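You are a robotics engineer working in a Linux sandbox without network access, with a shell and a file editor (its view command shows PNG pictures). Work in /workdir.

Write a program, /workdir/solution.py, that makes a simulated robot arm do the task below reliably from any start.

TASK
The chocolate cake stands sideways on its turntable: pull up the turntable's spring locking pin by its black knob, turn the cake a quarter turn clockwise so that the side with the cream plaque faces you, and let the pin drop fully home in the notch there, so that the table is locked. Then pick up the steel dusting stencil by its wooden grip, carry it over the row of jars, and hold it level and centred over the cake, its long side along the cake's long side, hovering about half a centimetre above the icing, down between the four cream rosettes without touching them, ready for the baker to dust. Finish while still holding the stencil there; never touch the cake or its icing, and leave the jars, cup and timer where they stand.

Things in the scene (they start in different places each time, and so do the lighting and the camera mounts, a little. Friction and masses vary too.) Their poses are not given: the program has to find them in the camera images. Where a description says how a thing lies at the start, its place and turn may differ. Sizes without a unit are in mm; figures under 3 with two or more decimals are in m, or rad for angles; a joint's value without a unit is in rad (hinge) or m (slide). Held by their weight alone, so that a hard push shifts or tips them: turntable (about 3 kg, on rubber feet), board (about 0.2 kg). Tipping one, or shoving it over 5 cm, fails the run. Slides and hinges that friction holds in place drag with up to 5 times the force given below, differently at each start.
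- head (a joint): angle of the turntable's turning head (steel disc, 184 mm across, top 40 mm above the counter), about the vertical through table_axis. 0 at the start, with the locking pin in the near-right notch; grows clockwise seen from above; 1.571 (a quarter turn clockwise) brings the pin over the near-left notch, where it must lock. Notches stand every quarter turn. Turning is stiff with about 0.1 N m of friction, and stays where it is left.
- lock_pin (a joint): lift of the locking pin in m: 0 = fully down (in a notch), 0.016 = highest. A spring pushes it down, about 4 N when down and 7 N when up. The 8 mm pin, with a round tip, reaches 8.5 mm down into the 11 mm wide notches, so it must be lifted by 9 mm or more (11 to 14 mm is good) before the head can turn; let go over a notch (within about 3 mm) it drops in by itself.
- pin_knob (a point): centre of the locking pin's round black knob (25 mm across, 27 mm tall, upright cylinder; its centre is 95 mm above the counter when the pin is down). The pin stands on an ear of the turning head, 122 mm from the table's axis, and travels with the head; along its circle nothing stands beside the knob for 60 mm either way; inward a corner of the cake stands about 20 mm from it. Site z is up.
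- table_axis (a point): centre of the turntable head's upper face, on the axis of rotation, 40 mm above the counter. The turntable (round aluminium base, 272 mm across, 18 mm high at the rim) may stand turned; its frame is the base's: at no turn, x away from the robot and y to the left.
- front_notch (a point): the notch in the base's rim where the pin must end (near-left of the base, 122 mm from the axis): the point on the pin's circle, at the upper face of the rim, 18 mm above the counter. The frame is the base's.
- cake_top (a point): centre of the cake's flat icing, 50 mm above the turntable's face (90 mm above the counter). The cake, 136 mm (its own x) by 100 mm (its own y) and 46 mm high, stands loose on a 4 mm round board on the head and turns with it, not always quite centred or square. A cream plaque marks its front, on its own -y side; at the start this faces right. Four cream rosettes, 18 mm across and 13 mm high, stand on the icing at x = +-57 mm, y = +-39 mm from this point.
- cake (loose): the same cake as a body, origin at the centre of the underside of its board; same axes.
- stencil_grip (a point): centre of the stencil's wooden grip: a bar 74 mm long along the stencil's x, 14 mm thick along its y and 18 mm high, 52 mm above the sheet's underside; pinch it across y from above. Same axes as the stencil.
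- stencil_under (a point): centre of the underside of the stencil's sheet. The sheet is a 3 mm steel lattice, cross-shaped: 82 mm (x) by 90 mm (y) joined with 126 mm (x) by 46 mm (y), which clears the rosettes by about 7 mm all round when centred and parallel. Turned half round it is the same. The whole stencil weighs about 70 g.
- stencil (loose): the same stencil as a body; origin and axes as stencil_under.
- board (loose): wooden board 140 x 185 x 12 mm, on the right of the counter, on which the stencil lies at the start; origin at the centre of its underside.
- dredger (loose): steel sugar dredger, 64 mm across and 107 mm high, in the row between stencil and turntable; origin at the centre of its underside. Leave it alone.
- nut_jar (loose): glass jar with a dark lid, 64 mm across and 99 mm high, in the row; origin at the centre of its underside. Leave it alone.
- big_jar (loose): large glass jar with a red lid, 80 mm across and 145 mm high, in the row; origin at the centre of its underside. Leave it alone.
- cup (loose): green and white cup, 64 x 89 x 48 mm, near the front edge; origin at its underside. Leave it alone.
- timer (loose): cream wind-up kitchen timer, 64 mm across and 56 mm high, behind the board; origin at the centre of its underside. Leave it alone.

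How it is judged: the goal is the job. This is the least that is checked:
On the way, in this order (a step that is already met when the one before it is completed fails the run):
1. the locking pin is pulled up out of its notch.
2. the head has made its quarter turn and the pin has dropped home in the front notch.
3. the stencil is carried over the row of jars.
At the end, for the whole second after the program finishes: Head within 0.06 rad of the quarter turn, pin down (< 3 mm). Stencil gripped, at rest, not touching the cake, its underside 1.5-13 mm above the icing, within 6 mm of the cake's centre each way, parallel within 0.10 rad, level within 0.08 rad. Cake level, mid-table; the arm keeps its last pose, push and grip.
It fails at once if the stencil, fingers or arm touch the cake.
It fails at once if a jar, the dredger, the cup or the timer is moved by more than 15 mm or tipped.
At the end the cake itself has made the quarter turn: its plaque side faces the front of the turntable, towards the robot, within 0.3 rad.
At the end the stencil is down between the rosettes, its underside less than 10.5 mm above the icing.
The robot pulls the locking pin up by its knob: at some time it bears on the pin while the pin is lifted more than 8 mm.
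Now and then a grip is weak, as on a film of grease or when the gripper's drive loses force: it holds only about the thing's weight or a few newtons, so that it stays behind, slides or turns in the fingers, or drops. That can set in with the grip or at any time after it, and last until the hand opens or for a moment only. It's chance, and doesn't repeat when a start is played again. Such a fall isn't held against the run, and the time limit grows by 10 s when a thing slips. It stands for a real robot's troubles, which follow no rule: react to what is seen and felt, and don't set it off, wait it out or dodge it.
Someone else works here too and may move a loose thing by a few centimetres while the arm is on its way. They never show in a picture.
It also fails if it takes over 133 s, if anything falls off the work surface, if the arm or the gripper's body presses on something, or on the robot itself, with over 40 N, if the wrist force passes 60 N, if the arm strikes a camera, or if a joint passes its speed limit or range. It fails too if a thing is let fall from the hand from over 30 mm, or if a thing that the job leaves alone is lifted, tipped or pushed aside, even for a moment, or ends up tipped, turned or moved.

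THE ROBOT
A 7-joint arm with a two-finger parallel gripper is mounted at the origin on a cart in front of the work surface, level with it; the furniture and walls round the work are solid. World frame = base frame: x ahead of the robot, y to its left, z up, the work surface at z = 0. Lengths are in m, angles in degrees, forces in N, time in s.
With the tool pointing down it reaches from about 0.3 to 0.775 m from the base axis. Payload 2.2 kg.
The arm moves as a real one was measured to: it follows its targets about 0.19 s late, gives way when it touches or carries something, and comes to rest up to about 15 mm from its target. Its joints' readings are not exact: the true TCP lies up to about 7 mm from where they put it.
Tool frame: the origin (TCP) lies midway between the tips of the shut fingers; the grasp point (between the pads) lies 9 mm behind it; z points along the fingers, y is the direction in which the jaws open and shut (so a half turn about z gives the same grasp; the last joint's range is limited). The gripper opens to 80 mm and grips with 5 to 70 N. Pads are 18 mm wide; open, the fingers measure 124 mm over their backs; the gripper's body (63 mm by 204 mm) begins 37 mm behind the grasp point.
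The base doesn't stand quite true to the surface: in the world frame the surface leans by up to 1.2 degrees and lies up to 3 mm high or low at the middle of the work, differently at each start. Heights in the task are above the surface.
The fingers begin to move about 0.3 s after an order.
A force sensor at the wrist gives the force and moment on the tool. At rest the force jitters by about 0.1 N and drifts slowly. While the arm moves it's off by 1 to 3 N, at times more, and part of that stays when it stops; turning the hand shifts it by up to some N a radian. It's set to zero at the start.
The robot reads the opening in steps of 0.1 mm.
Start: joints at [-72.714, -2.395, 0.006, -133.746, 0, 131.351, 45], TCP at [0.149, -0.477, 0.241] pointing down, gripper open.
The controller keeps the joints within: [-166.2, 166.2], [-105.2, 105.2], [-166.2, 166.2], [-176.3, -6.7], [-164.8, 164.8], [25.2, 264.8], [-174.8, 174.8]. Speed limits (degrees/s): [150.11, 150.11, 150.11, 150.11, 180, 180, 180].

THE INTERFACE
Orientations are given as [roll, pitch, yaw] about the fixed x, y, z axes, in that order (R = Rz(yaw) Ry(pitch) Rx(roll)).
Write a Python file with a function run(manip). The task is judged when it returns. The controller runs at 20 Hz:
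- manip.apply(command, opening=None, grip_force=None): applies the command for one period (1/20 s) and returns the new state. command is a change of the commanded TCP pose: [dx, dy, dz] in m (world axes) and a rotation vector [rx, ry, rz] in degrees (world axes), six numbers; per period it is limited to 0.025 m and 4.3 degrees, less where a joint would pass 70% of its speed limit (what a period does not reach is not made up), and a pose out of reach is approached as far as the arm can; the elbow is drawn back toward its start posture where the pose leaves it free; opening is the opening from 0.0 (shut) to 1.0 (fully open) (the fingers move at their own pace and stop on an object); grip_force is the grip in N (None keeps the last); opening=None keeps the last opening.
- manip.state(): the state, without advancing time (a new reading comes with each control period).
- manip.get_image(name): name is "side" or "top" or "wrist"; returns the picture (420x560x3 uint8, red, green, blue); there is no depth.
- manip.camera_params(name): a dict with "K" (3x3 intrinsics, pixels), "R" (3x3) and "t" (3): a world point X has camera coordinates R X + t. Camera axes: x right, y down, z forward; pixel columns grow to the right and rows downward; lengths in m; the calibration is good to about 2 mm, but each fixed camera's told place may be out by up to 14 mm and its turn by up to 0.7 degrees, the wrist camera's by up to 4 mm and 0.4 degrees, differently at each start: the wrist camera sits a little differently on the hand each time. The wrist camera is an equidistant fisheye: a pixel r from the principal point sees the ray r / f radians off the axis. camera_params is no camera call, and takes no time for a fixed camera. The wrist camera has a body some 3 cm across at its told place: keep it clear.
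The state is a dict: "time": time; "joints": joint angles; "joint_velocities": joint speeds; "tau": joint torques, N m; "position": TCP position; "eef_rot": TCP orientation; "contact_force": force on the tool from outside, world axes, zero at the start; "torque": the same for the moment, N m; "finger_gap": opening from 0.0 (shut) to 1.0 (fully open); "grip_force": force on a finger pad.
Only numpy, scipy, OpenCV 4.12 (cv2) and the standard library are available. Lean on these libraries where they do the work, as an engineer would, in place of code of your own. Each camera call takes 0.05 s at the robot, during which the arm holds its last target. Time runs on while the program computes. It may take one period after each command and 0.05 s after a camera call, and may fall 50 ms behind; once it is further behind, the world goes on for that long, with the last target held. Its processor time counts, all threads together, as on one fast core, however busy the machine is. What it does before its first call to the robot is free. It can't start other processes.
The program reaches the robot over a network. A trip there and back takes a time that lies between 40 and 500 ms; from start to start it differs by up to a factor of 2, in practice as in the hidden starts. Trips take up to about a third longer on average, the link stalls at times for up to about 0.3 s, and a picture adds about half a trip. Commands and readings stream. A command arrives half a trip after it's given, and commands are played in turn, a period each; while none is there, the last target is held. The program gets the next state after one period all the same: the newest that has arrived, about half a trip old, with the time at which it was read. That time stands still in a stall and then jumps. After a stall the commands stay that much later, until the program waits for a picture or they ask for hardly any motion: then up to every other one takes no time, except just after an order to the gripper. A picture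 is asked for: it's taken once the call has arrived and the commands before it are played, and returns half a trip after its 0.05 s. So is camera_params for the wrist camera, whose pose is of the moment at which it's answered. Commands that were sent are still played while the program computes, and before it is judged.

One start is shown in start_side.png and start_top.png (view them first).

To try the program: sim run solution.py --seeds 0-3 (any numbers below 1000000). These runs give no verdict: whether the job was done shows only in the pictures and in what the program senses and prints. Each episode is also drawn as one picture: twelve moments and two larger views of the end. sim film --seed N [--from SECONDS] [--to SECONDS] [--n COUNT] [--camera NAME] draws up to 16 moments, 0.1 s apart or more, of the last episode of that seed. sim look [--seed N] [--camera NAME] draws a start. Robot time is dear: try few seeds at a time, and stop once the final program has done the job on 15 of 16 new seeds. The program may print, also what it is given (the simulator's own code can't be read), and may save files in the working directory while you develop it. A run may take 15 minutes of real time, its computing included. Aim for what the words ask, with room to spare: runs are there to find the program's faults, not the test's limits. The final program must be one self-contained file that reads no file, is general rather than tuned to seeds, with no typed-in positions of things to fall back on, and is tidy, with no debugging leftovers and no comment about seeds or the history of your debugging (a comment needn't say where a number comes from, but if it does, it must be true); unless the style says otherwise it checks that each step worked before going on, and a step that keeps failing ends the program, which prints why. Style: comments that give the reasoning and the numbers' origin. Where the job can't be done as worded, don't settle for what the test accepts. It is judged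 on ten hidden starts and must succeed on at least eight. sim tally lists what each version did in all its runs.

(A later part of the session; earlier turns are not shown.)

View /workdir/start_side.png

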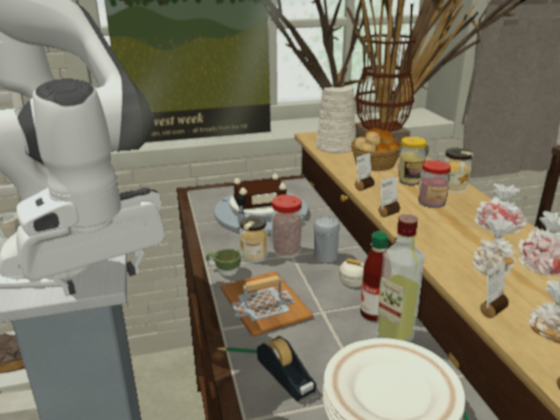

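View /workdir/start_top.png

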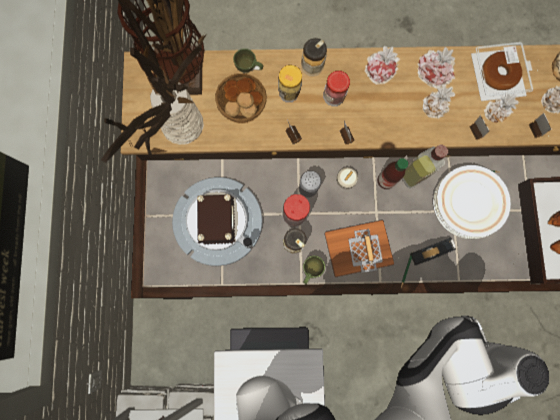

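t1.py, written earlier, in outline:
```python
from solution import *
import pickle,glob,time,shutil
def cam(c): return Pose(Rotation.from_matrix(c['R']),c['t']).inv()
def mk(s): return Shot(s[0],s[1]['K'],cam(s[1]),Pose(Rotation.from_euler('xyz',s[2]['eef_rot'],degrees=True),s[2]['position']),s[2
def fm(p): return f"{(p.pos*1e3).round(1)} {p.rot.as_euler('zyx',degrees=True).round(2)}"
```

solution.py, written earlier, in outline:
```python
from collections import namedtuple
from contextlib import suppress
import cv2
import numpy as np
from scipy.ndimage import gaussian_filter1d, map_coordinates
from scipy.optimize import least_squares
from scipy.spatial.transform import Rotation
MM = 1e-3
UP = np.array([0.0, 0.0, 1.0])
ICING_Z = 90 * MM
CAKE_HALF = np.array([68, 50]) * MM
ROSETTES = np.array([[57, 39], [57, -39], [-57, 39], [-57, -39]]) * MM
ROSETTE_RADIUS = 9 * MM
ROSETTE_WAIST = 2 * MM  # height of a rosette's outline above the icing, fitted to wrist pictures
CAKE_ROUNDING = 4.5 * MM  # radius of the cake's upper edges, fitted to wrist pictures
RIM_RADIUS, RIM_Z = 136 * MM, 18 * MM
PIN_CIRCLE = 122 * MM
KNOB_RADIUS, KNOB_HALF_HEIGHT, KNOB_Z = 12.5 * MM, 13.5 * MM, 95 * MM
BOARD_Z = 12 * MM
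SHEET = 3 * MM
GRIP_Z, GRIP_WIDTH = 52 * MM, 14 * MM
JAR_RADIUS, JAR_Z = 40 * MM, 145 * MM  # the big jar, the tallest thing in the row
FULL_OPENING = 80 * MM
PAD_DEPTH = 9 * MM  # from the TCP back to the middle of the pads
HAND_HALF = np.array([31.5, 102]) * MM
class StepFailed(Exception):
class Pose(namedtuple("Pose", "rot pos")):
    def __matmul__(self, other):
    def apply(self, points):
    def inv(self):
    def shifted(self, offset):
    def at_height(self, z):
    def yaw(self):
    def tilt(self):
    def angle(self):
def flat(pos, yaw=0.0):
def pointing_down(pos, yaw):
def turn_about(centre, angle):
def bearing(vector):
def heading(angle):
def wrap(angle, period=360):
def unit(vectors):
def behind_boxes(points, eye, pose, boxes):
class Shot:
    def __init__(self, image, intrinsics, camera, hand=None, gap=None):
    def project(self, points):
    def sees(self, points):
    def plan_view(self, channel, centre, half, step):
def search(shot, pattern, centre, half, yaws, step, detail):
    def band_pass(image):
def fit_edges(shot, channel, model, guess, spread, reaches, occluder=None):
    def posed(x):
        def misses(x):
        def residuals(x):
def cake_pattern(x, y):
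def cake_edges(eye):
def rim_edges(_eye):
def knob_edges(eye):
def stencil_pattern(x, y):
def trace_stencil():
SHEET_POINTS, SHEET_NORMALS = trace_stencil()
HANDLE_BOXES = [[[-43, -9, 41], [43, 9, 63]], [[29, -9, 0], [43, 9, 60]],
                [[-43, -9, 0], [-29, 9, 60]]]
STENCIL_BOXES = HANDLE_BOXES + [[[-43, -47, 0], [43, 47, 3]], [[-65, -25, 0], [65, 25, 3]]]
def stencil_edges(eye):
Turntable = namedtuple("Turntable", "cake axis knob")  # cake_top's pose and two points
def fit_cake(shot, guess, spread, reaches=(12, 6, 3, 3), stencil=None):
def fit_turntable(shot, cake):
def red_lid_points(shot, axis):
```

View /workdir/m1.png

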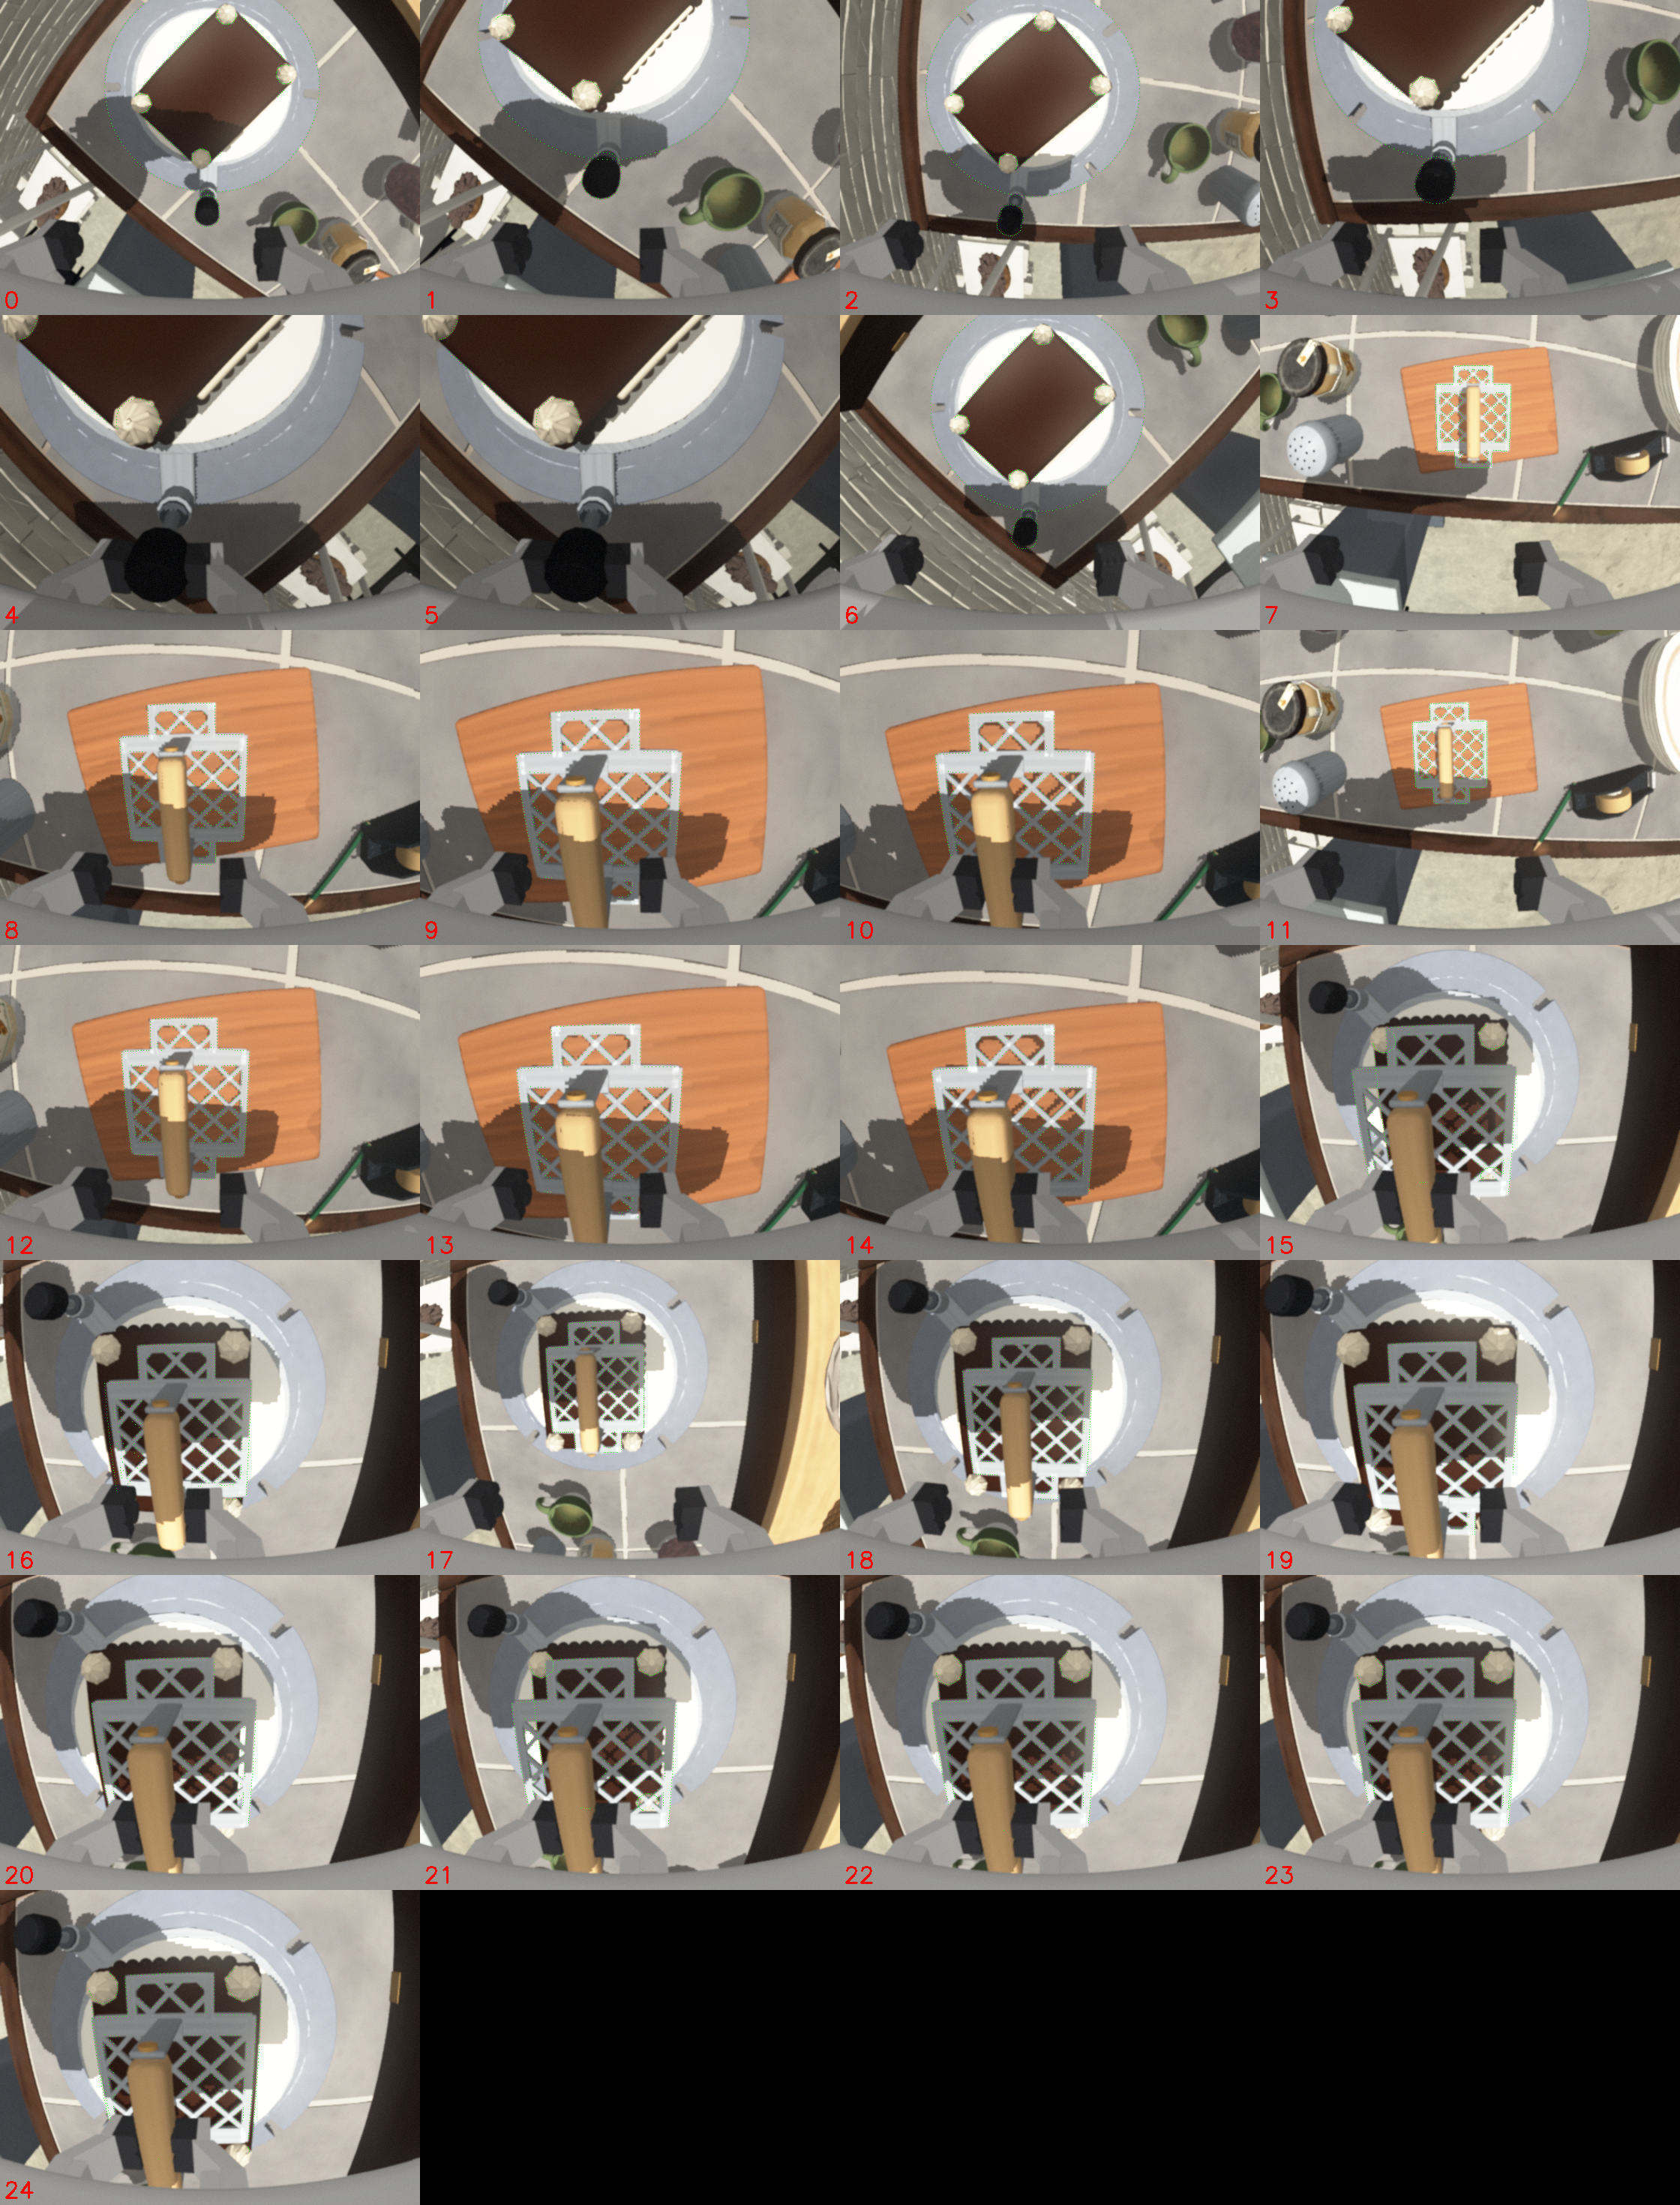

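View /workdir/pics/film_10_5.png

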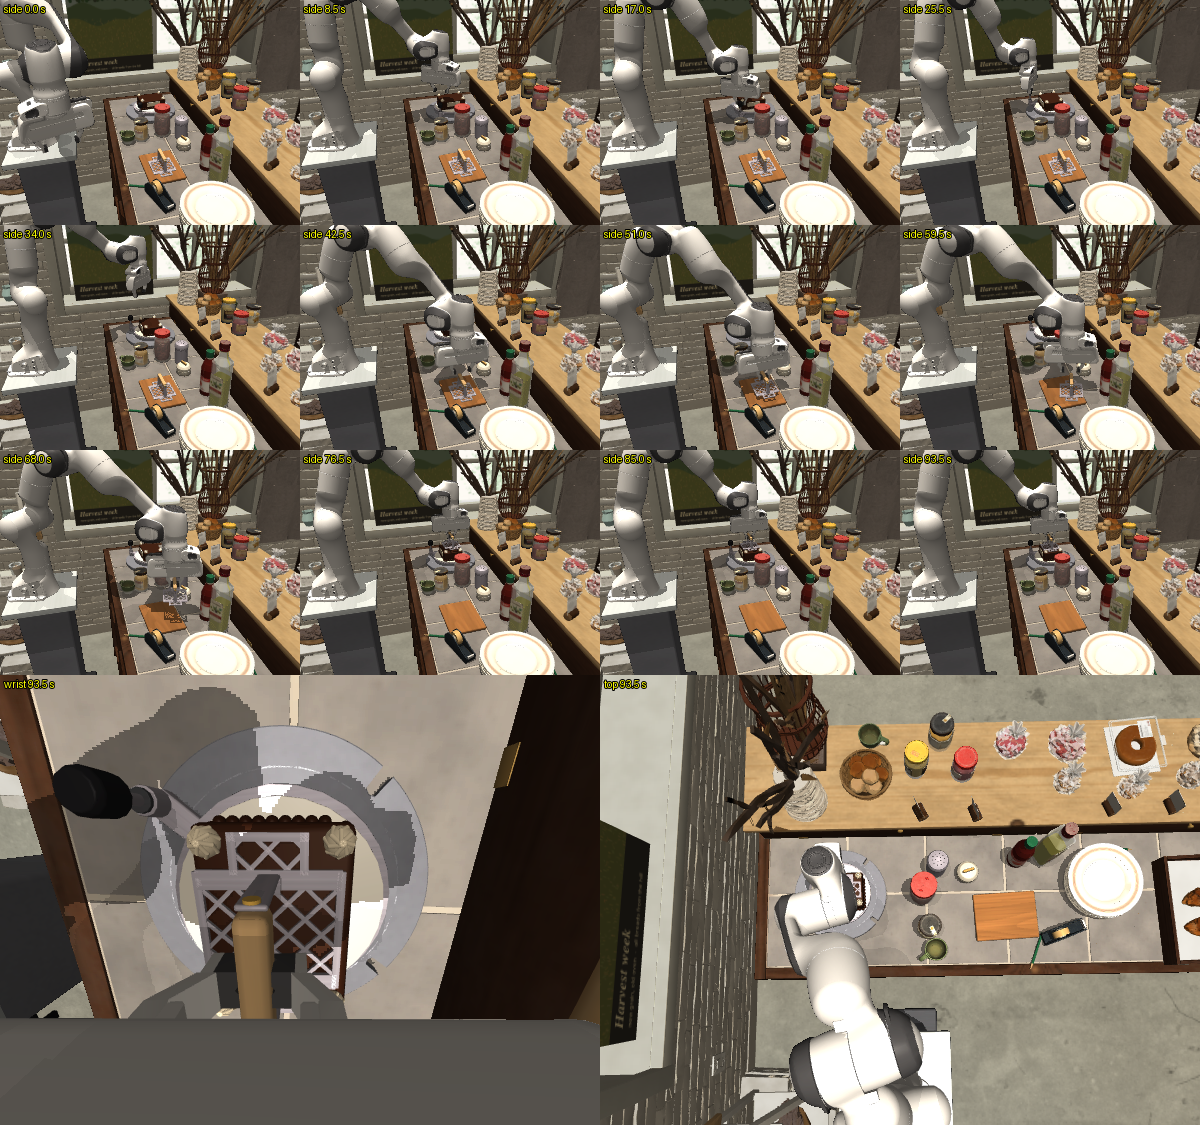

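```bash
cd /workdir; cat > t4.py <<'E'
from t1 import *
np.set_printoptions(suppress=True,linewidth=200)
O=[]
for f in sorted(glob.glob('data/r*')):
    d=pickle.load(open(f,'rb'));print(f)
    def shot(i): s=d['S'][i];return Shot(s[0],s[1],Pose(*s[2]),Pose(*s[3]),s[4])
    idx=[i for i,s in enumerate(d['S']) if .01<s[4]<.016];a=max(i for i in idx if i-1 not in idx)
    g=shot(a).hand.inv()@[Pose(*x[2]) for x in d['F'] if x[0]==a][0]
    for sp,re in (([3,3,3,2,3,2],(10,5,3,2)),([3,3,3,2,3,2],(3,2,2)),([3,.3,3,.2,2,.2],(3,2,2))):
        o=[]
        for i in range(a+1,min(a+8,len(d['S']))):
            sh=shot(i);r,q=fit_edges(sh,sh.blue,stencil_edges,sh.hand@g,sp,re);e=(sh.hand@g).inv()@r
            o.append(f'{q:.2f}/{e.pos[2]*1e3:.1f}/{e.angle:.1f}')
        print('  ',re,*o)
    sh=shot(a+1);p=sh.hand@g;o=[]
    for dz,pt in [(2,0),(4,0),(8,0),(14,0),(0,2),(0,4),(0,-8),(0,15),(0,-23),(0,23),(0,40)]:
        gg=p@flat([0,0,.052+dz*MM])@Pose(Rotation.from_euler('y',pt,degrees=True),np.zeros(3))@flat([0,0,-.052])
        r,q=fit_edges(sh,sh.blue,stencil_edges,gg,sp,re);e=gg.inv()@r
        o.append(f'{q:.2f}/{np.linalg.norm(e.pos)*1e3:.1f}/{e.angle:.0f}')
    print('   slips',*o)
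    # knob with free xy in the survey pictures: radius from the axis
    o=[]
    for i in sorted({x[0] for x in d['F'] if x[1]=='rim_edges'}):
        sh=shot(i);rim=[Pose(*x[2]) for x in d['F'] if x[0]==i and x[1]=='rim_edges'][0]
        k=Pose(*max([x for x in d['F'] if x[0]==i and x[1]=='knob_edges'][:5],key=lambda x:x[3])[2])
        k2,q2=fit_edges(sh,cv2.GaussianBlur(60*np.log(sh.rgb.mean(2)+10),(0,0),.7),knob_edges,k,[5,5]+[.01]*4,(12,5,3))
        o.append(f'{i}: {np.linalg.norm(rim.inv().apply(k.pos)[:2])*1e3:.1f} log {np.linalg.norm(rim.inv().apply(k2.pos)[:2])*1e3:.1f} {q2:.2f}|')
        if '83730' in f or '85551' in f:
            u=(sh.project(k.pos)*6).astype(int);O.append(draw(Shot(255*(sh.rgb/255)**.6,sh.K,sh.camera,sh.hand,sh.gap),[(knob_edges,k)],6)[u[1]-250:u[1]+220,u[0]-200:u[0]+200])
    print('   knob',*o)
cv2.imwrite('m0.png',np.vstack([np.hstack(O[:4]),np.hstack(O[4:8])]))
E
python3 t4.py
```

View /workdir/m0.png

```text
data/r03506.pkl
   (10, 5, 3, 2) 0.62/0.3/1.9 0.66/-0.4/0.4 0.75/-0.4/0.6
   (3, 2, 2) 0.60/0.3/1.8 0.66/-0.4/0.4 0.75/-0.4/0.6
   (3, 2, 2) 0.56/-0.3/0.4 0.66/-0.5/0.4 0.75/-0.5/0.5
   slips 0.56/2.2/0 0.57/4.2/0 0.17/1.9/2 0.19/2.3/2 0.57/1.9/2 0.14/1.2/2 0.15/1.7/1 0.14/2.2/0 0.15/1.5/1 0.30/3.6/3 0.15/2.7/0
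   knob 0: 122.5 log 122.6 1.00| 1: 120.5 log 120.9 0.59| 4: 122.6 log 122.6 1.00|
data/r22000.pkl
   (10, 5, 3, 2) 0.57/0.8/1.9 0.65/-0.0/0.4 0.65/0.0/0.5 0.67/0.1/0.5 0.75/-0.1/0.5 0.74/-0.1/0.5
   (3, 2, 2) 0.57/0.7/1.4 0.65/-0.0/0.4 0.64/0.0/0.4 0.65/0.1/0.6 0.74/-0.1/0.4 0.73/-0.1/0.5
   (3, 2, 2) 0.56/0.1/0.5 0.65/-0.1/0.4 0.64/-0.0/0.4 0.65/0.0/0.5 0.74/-0.1/0.3 0.73/-0.1/0.4
   slips 0.56/1.9/1 0.56/3.8/1 0.20/0.9/1 0.12/1.0/0 0.56/2.0/2 0.18/2.0/3 0.12/0.8/0 0.13/0.8/1 0.15/0.3/1 0.26/2.9/2 0.12/1.1/0
   knob 0: 123.1 log 123.2 1.00| 1: 120.8 log 120.7 0.68| 4: 123.0 log 123.0 1.00|
data/r82808.pkl
   (10, 5, 3, 2) 0.68/0.1/0.4 0.72/0.2/1.6 0.72/0.0/1.4 0.78/0.0/1.0
   (3, 2, 2) 0.67/0.0/0.4 0.70/0.2/1.3 0.70/0.1/0.9 0.77/0.0/0.9
   (3, 2, 2) 0.68/0.0/0.2 0.67/0.1/0.2 0.66/-0.0/0.2 0.75/-0.1/0.1
   slips 0.68/2.0/0 0.67/3.9/0 0.19/1.3/0 0.18/0.9/0 0.67/2.0/2 0.23/0.9/3 0.17/2.1/1 0.15/2.1/1 0.19/2.1/0 0.29/1.5/3 0.14/2.4/0
   knob 0: 122.6 log 123.2 1.00| 1: 120.8 log 121.0 0.61| 4: 123.1 log 123.2 1.00|
data/r83730.pkl
   (10, 5, 3, 2) 0.70/0.2/0.5 0.68/0.0/0.1 0.68/-0.1/0.0 0.76/-0.1/0.2
   (3, 2, 2) 0.69/0.2/0.4 0.68/0.1/0.1 0.67/-0.1/0.1 0.76/-0.1/0.2
   (3, 2, 2) 0.69/0.2/0.3 0.68/0.0/0.1 0.67/-0.1/0.1 0.76/-0.1/0.2
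   slips 0.69/1.8/0 0.69/3.8/0 0.21/3.0/4 0.17/1.2/1 0.70/1.8/2 0.24/1.5/4 0.15/1.0/1 0.23/2.0/2 0.14/1.3/0 0.31/1.7/2 0.22/1.3/0
   knob 0: 122.4 log 122.4 1.00| 1: 120.9 log 121.3 0.82| 2: 129.0 log 128.2 0.93| 3: 124.5 log 125.4 0.89| 6: 124.9 log 125.1 0.73|
data/r85551.pkl
   (10, 5, 3, 2) 0.80/0.1/0.4 0.77/0.0/0.3 0.84/0.2/0.6 0.86/-0.4/0.4 0.88/-0.5/0.7 0.90/-0.5/0.9 0.84/0.0/0.1
   (3, 2, 2) 0.80/0.1/0.5 0.77/0.1/0.4 0.84/0.3/0.6 0.85/-0.3/0.4 0.87/-0.5/0.7 0.89/-0.4/0.9 0.83/0.1/0.2
   (3, 2, 2) 0.79/0.1/0.4 0.76/0.1/0.3 0.83/0.2/0.4 0.85/-0.3/0.3 0.87/-0.5/0.5 0.86/-0.5/0.6 0.83/0.1/0.1
   slips 0.79/1.9/0 0.79/3.8/0 0.38/5.6/2 0.17/2.0/1 0.79/1.9/2 0.25/1.4/3 0.21/0.8/3 0.18/0.8/2 0.20/0.6/1 0.27/1.1/0 0.15/0.6/0
   knob 0: 123.2 log 123.2 0.98| 1: 120.7 log 120.9 0.66| 4: 122.4 log 122.5 1.00|
data/r87892.pkl
   (10, 5, 3, 2) 0.75/-0.3/0.6 0.72/-0.4/0.6 0.83/-0.3/0.8
   (3, 2, 2) 0.75/-0.3/0.6 0.72/-0.4/0.6 0.83/-0.3/0.8
   (3, 2, 2) 0.73/-0.3/0.6 0.71/-0.3/0.5 0.81/-0.4/0.5
   slips 0.74/2.3/1 0.74/4.2/1 0.18/1.3/4 0.16/2.3/0 0.74/2.0/2 0.27/0.8/4 0.22/0.8/6 0.21/2.4/1 0.18/0.7/1 0.31/2.5/4 0.23/1.3/0
   knob 0: 122.6 log 122.7 1.00| 1: 121.3 log 121.5 0.73| 4: 122.4 log 122.5 1.00|
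data/r88077.pkl
   (10, 5, 3, 2) 0.67/-0.6/2.0 0.71/0.2/2.4 0.68/0.1/0.7 0.68/0.0/0.7 0.69/-0.1/0.7 0.67/-0.1/0.6 0.78/0.4/1.2
   (3, 2, 2) 0.68/0.4/1.3 0.73/0.2/2.1 0.67/0.0/0.6 0.66/0.0/0.6 0.66/0.1/0.6 0.67/-0.0/0.9 0.77/0.4/1.0
   (3, 2, 2) 0.64/0.3/0.4 0.67/0.2/0.4 0.68/0.1/0.6 0.67/0.1/0.6 0.66/0.1/0.6 0.67/0.0/0.7 0.76/0.3/0.2
   slips 0.64/1.7/0 0.64/3.7/0 0.23/2.1/4 0.17/0.8/1 0.64/2.0/2 0.22/1.4/2 0.21/1.5/0 0.23/2.0/1 0.15/0.4/0 0.31/1.3/2 0.21/1.8/1
   knob 0: 122.9 log 123.3 1.00| 1: 121.0 log 121.2 0.50| 4: 123.5 log 123.7 0.98|
```

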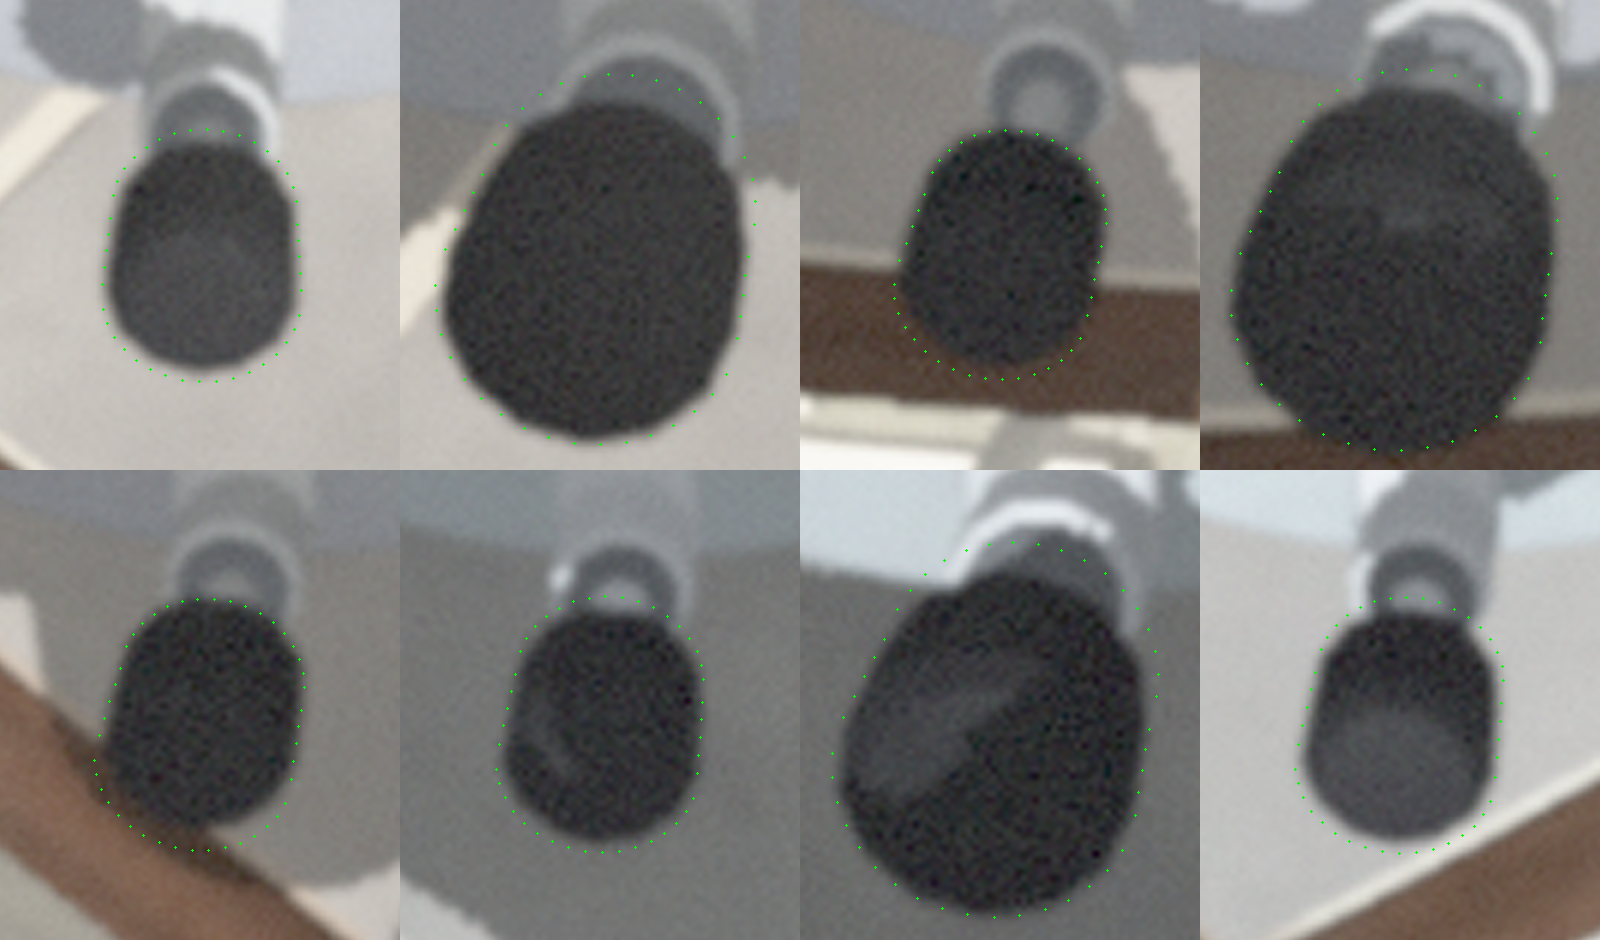

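```bash
cd /workdir; cat > t5.py <<'E'
from t1 import *
import solution
from scipy.optimize import minimize
S=[]
for f in sorted(glob.glob('data/r*')):
    d=pickle.load(open(f,'rb'))
    for i in sorted({x[0] for x in d['F'] if x[1]=='rim_edges'}):
        if '83730' in f and i in (2,3): continue
        s=d['S'][i];rim=[Pose(*x[2]) for x in d['F'] if x[0]==i and x[1]=='rim_edges'][0]
        S.append((Shot(s[0],s[1],Pose(*s[2]),Pose(*s[3]),s[4]),rim,Pose(*max([x for x in d['F'] if x[0]==i and x[1]=='knob_edges'][:5],key=lambda x:x[3])[2])))
ls=solution.least_squares;last=[0]
def L(*a,**k): last[0]=ls(*a,**k);return last[0]
solution.least_squares=L
def cost(v,show=False):
    rt,zt,rf,zf,rs=v*MM
    def m(eye):
        away=bearing(-eye);arc=heading(away+np.linspace(-80,80,17))
        parts=[(rt*arc+zt*UP,np.cross(UP,arc),-arc),(-rf*arc-zf*UP,np.cross(UP,arc),arc)]
        for side in heading(away+np.array([90,-90])): parts.append((rs*side+np.linspace(-7,7,5)[:,None]*MM*UP,np.tile(UP,(5,1)),np.tile(-side,(5,1))))
        return [np.vstack(c) for c in zip(*parts)]
    c=0
    for sh,rim,k in S:
        p,q=fit_edges(sh,sh.blue,m,k,[5,5]+[.01]*4,(5,4));r=np.linalg.norm(rim.inv().apply(p.pos)[:2])*1e3;c+=last[0].cost+.5*(r-122)**2+5*(1-q)
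        if show: print(round(r,1),round(q,2),round(last[0].x[6],1),end=' | ')
    return c
r=minimize(cost,[12,11,11,11,12],method='Powell',options=dict(maxfev=160,xtol=.05));print(r.x,r.fun);cost(r.x,True)
E
python3 t5.py
```

```text
[11.27135449  9.76464001 11.08719403  9.88858581 11.76867208] 54.58843165288379
122.5 1.0 -0.6 | 121.8 0.95 -1.2 | 122.8 1.0 -0.6 | 123.3 0.98 -0.7 | 122.2 0.93 -1.3 | 123.2 1.0 -0.7 | 123.3 0.98 -0.6 | 122.1 0.95 -1.2 | 123.3 1.0 -0.7 | 122.6 0.98 -0.7 | 122.1 0.98 -1.3 | 123.0 0.8 -0.7 | 123.3 0.98 -0.8 | 122.1 0.93 -1.2 | 122.6 1.0 -0.7 | 122.8 0.98 -0.6 | 122.4 0.95 -1.1 | 122.4 0.98 -0.7 | 123.4 0.98 -0.7 | 122.4 0.95 -1.0 | 123.8 1.0 -0.6 |
```

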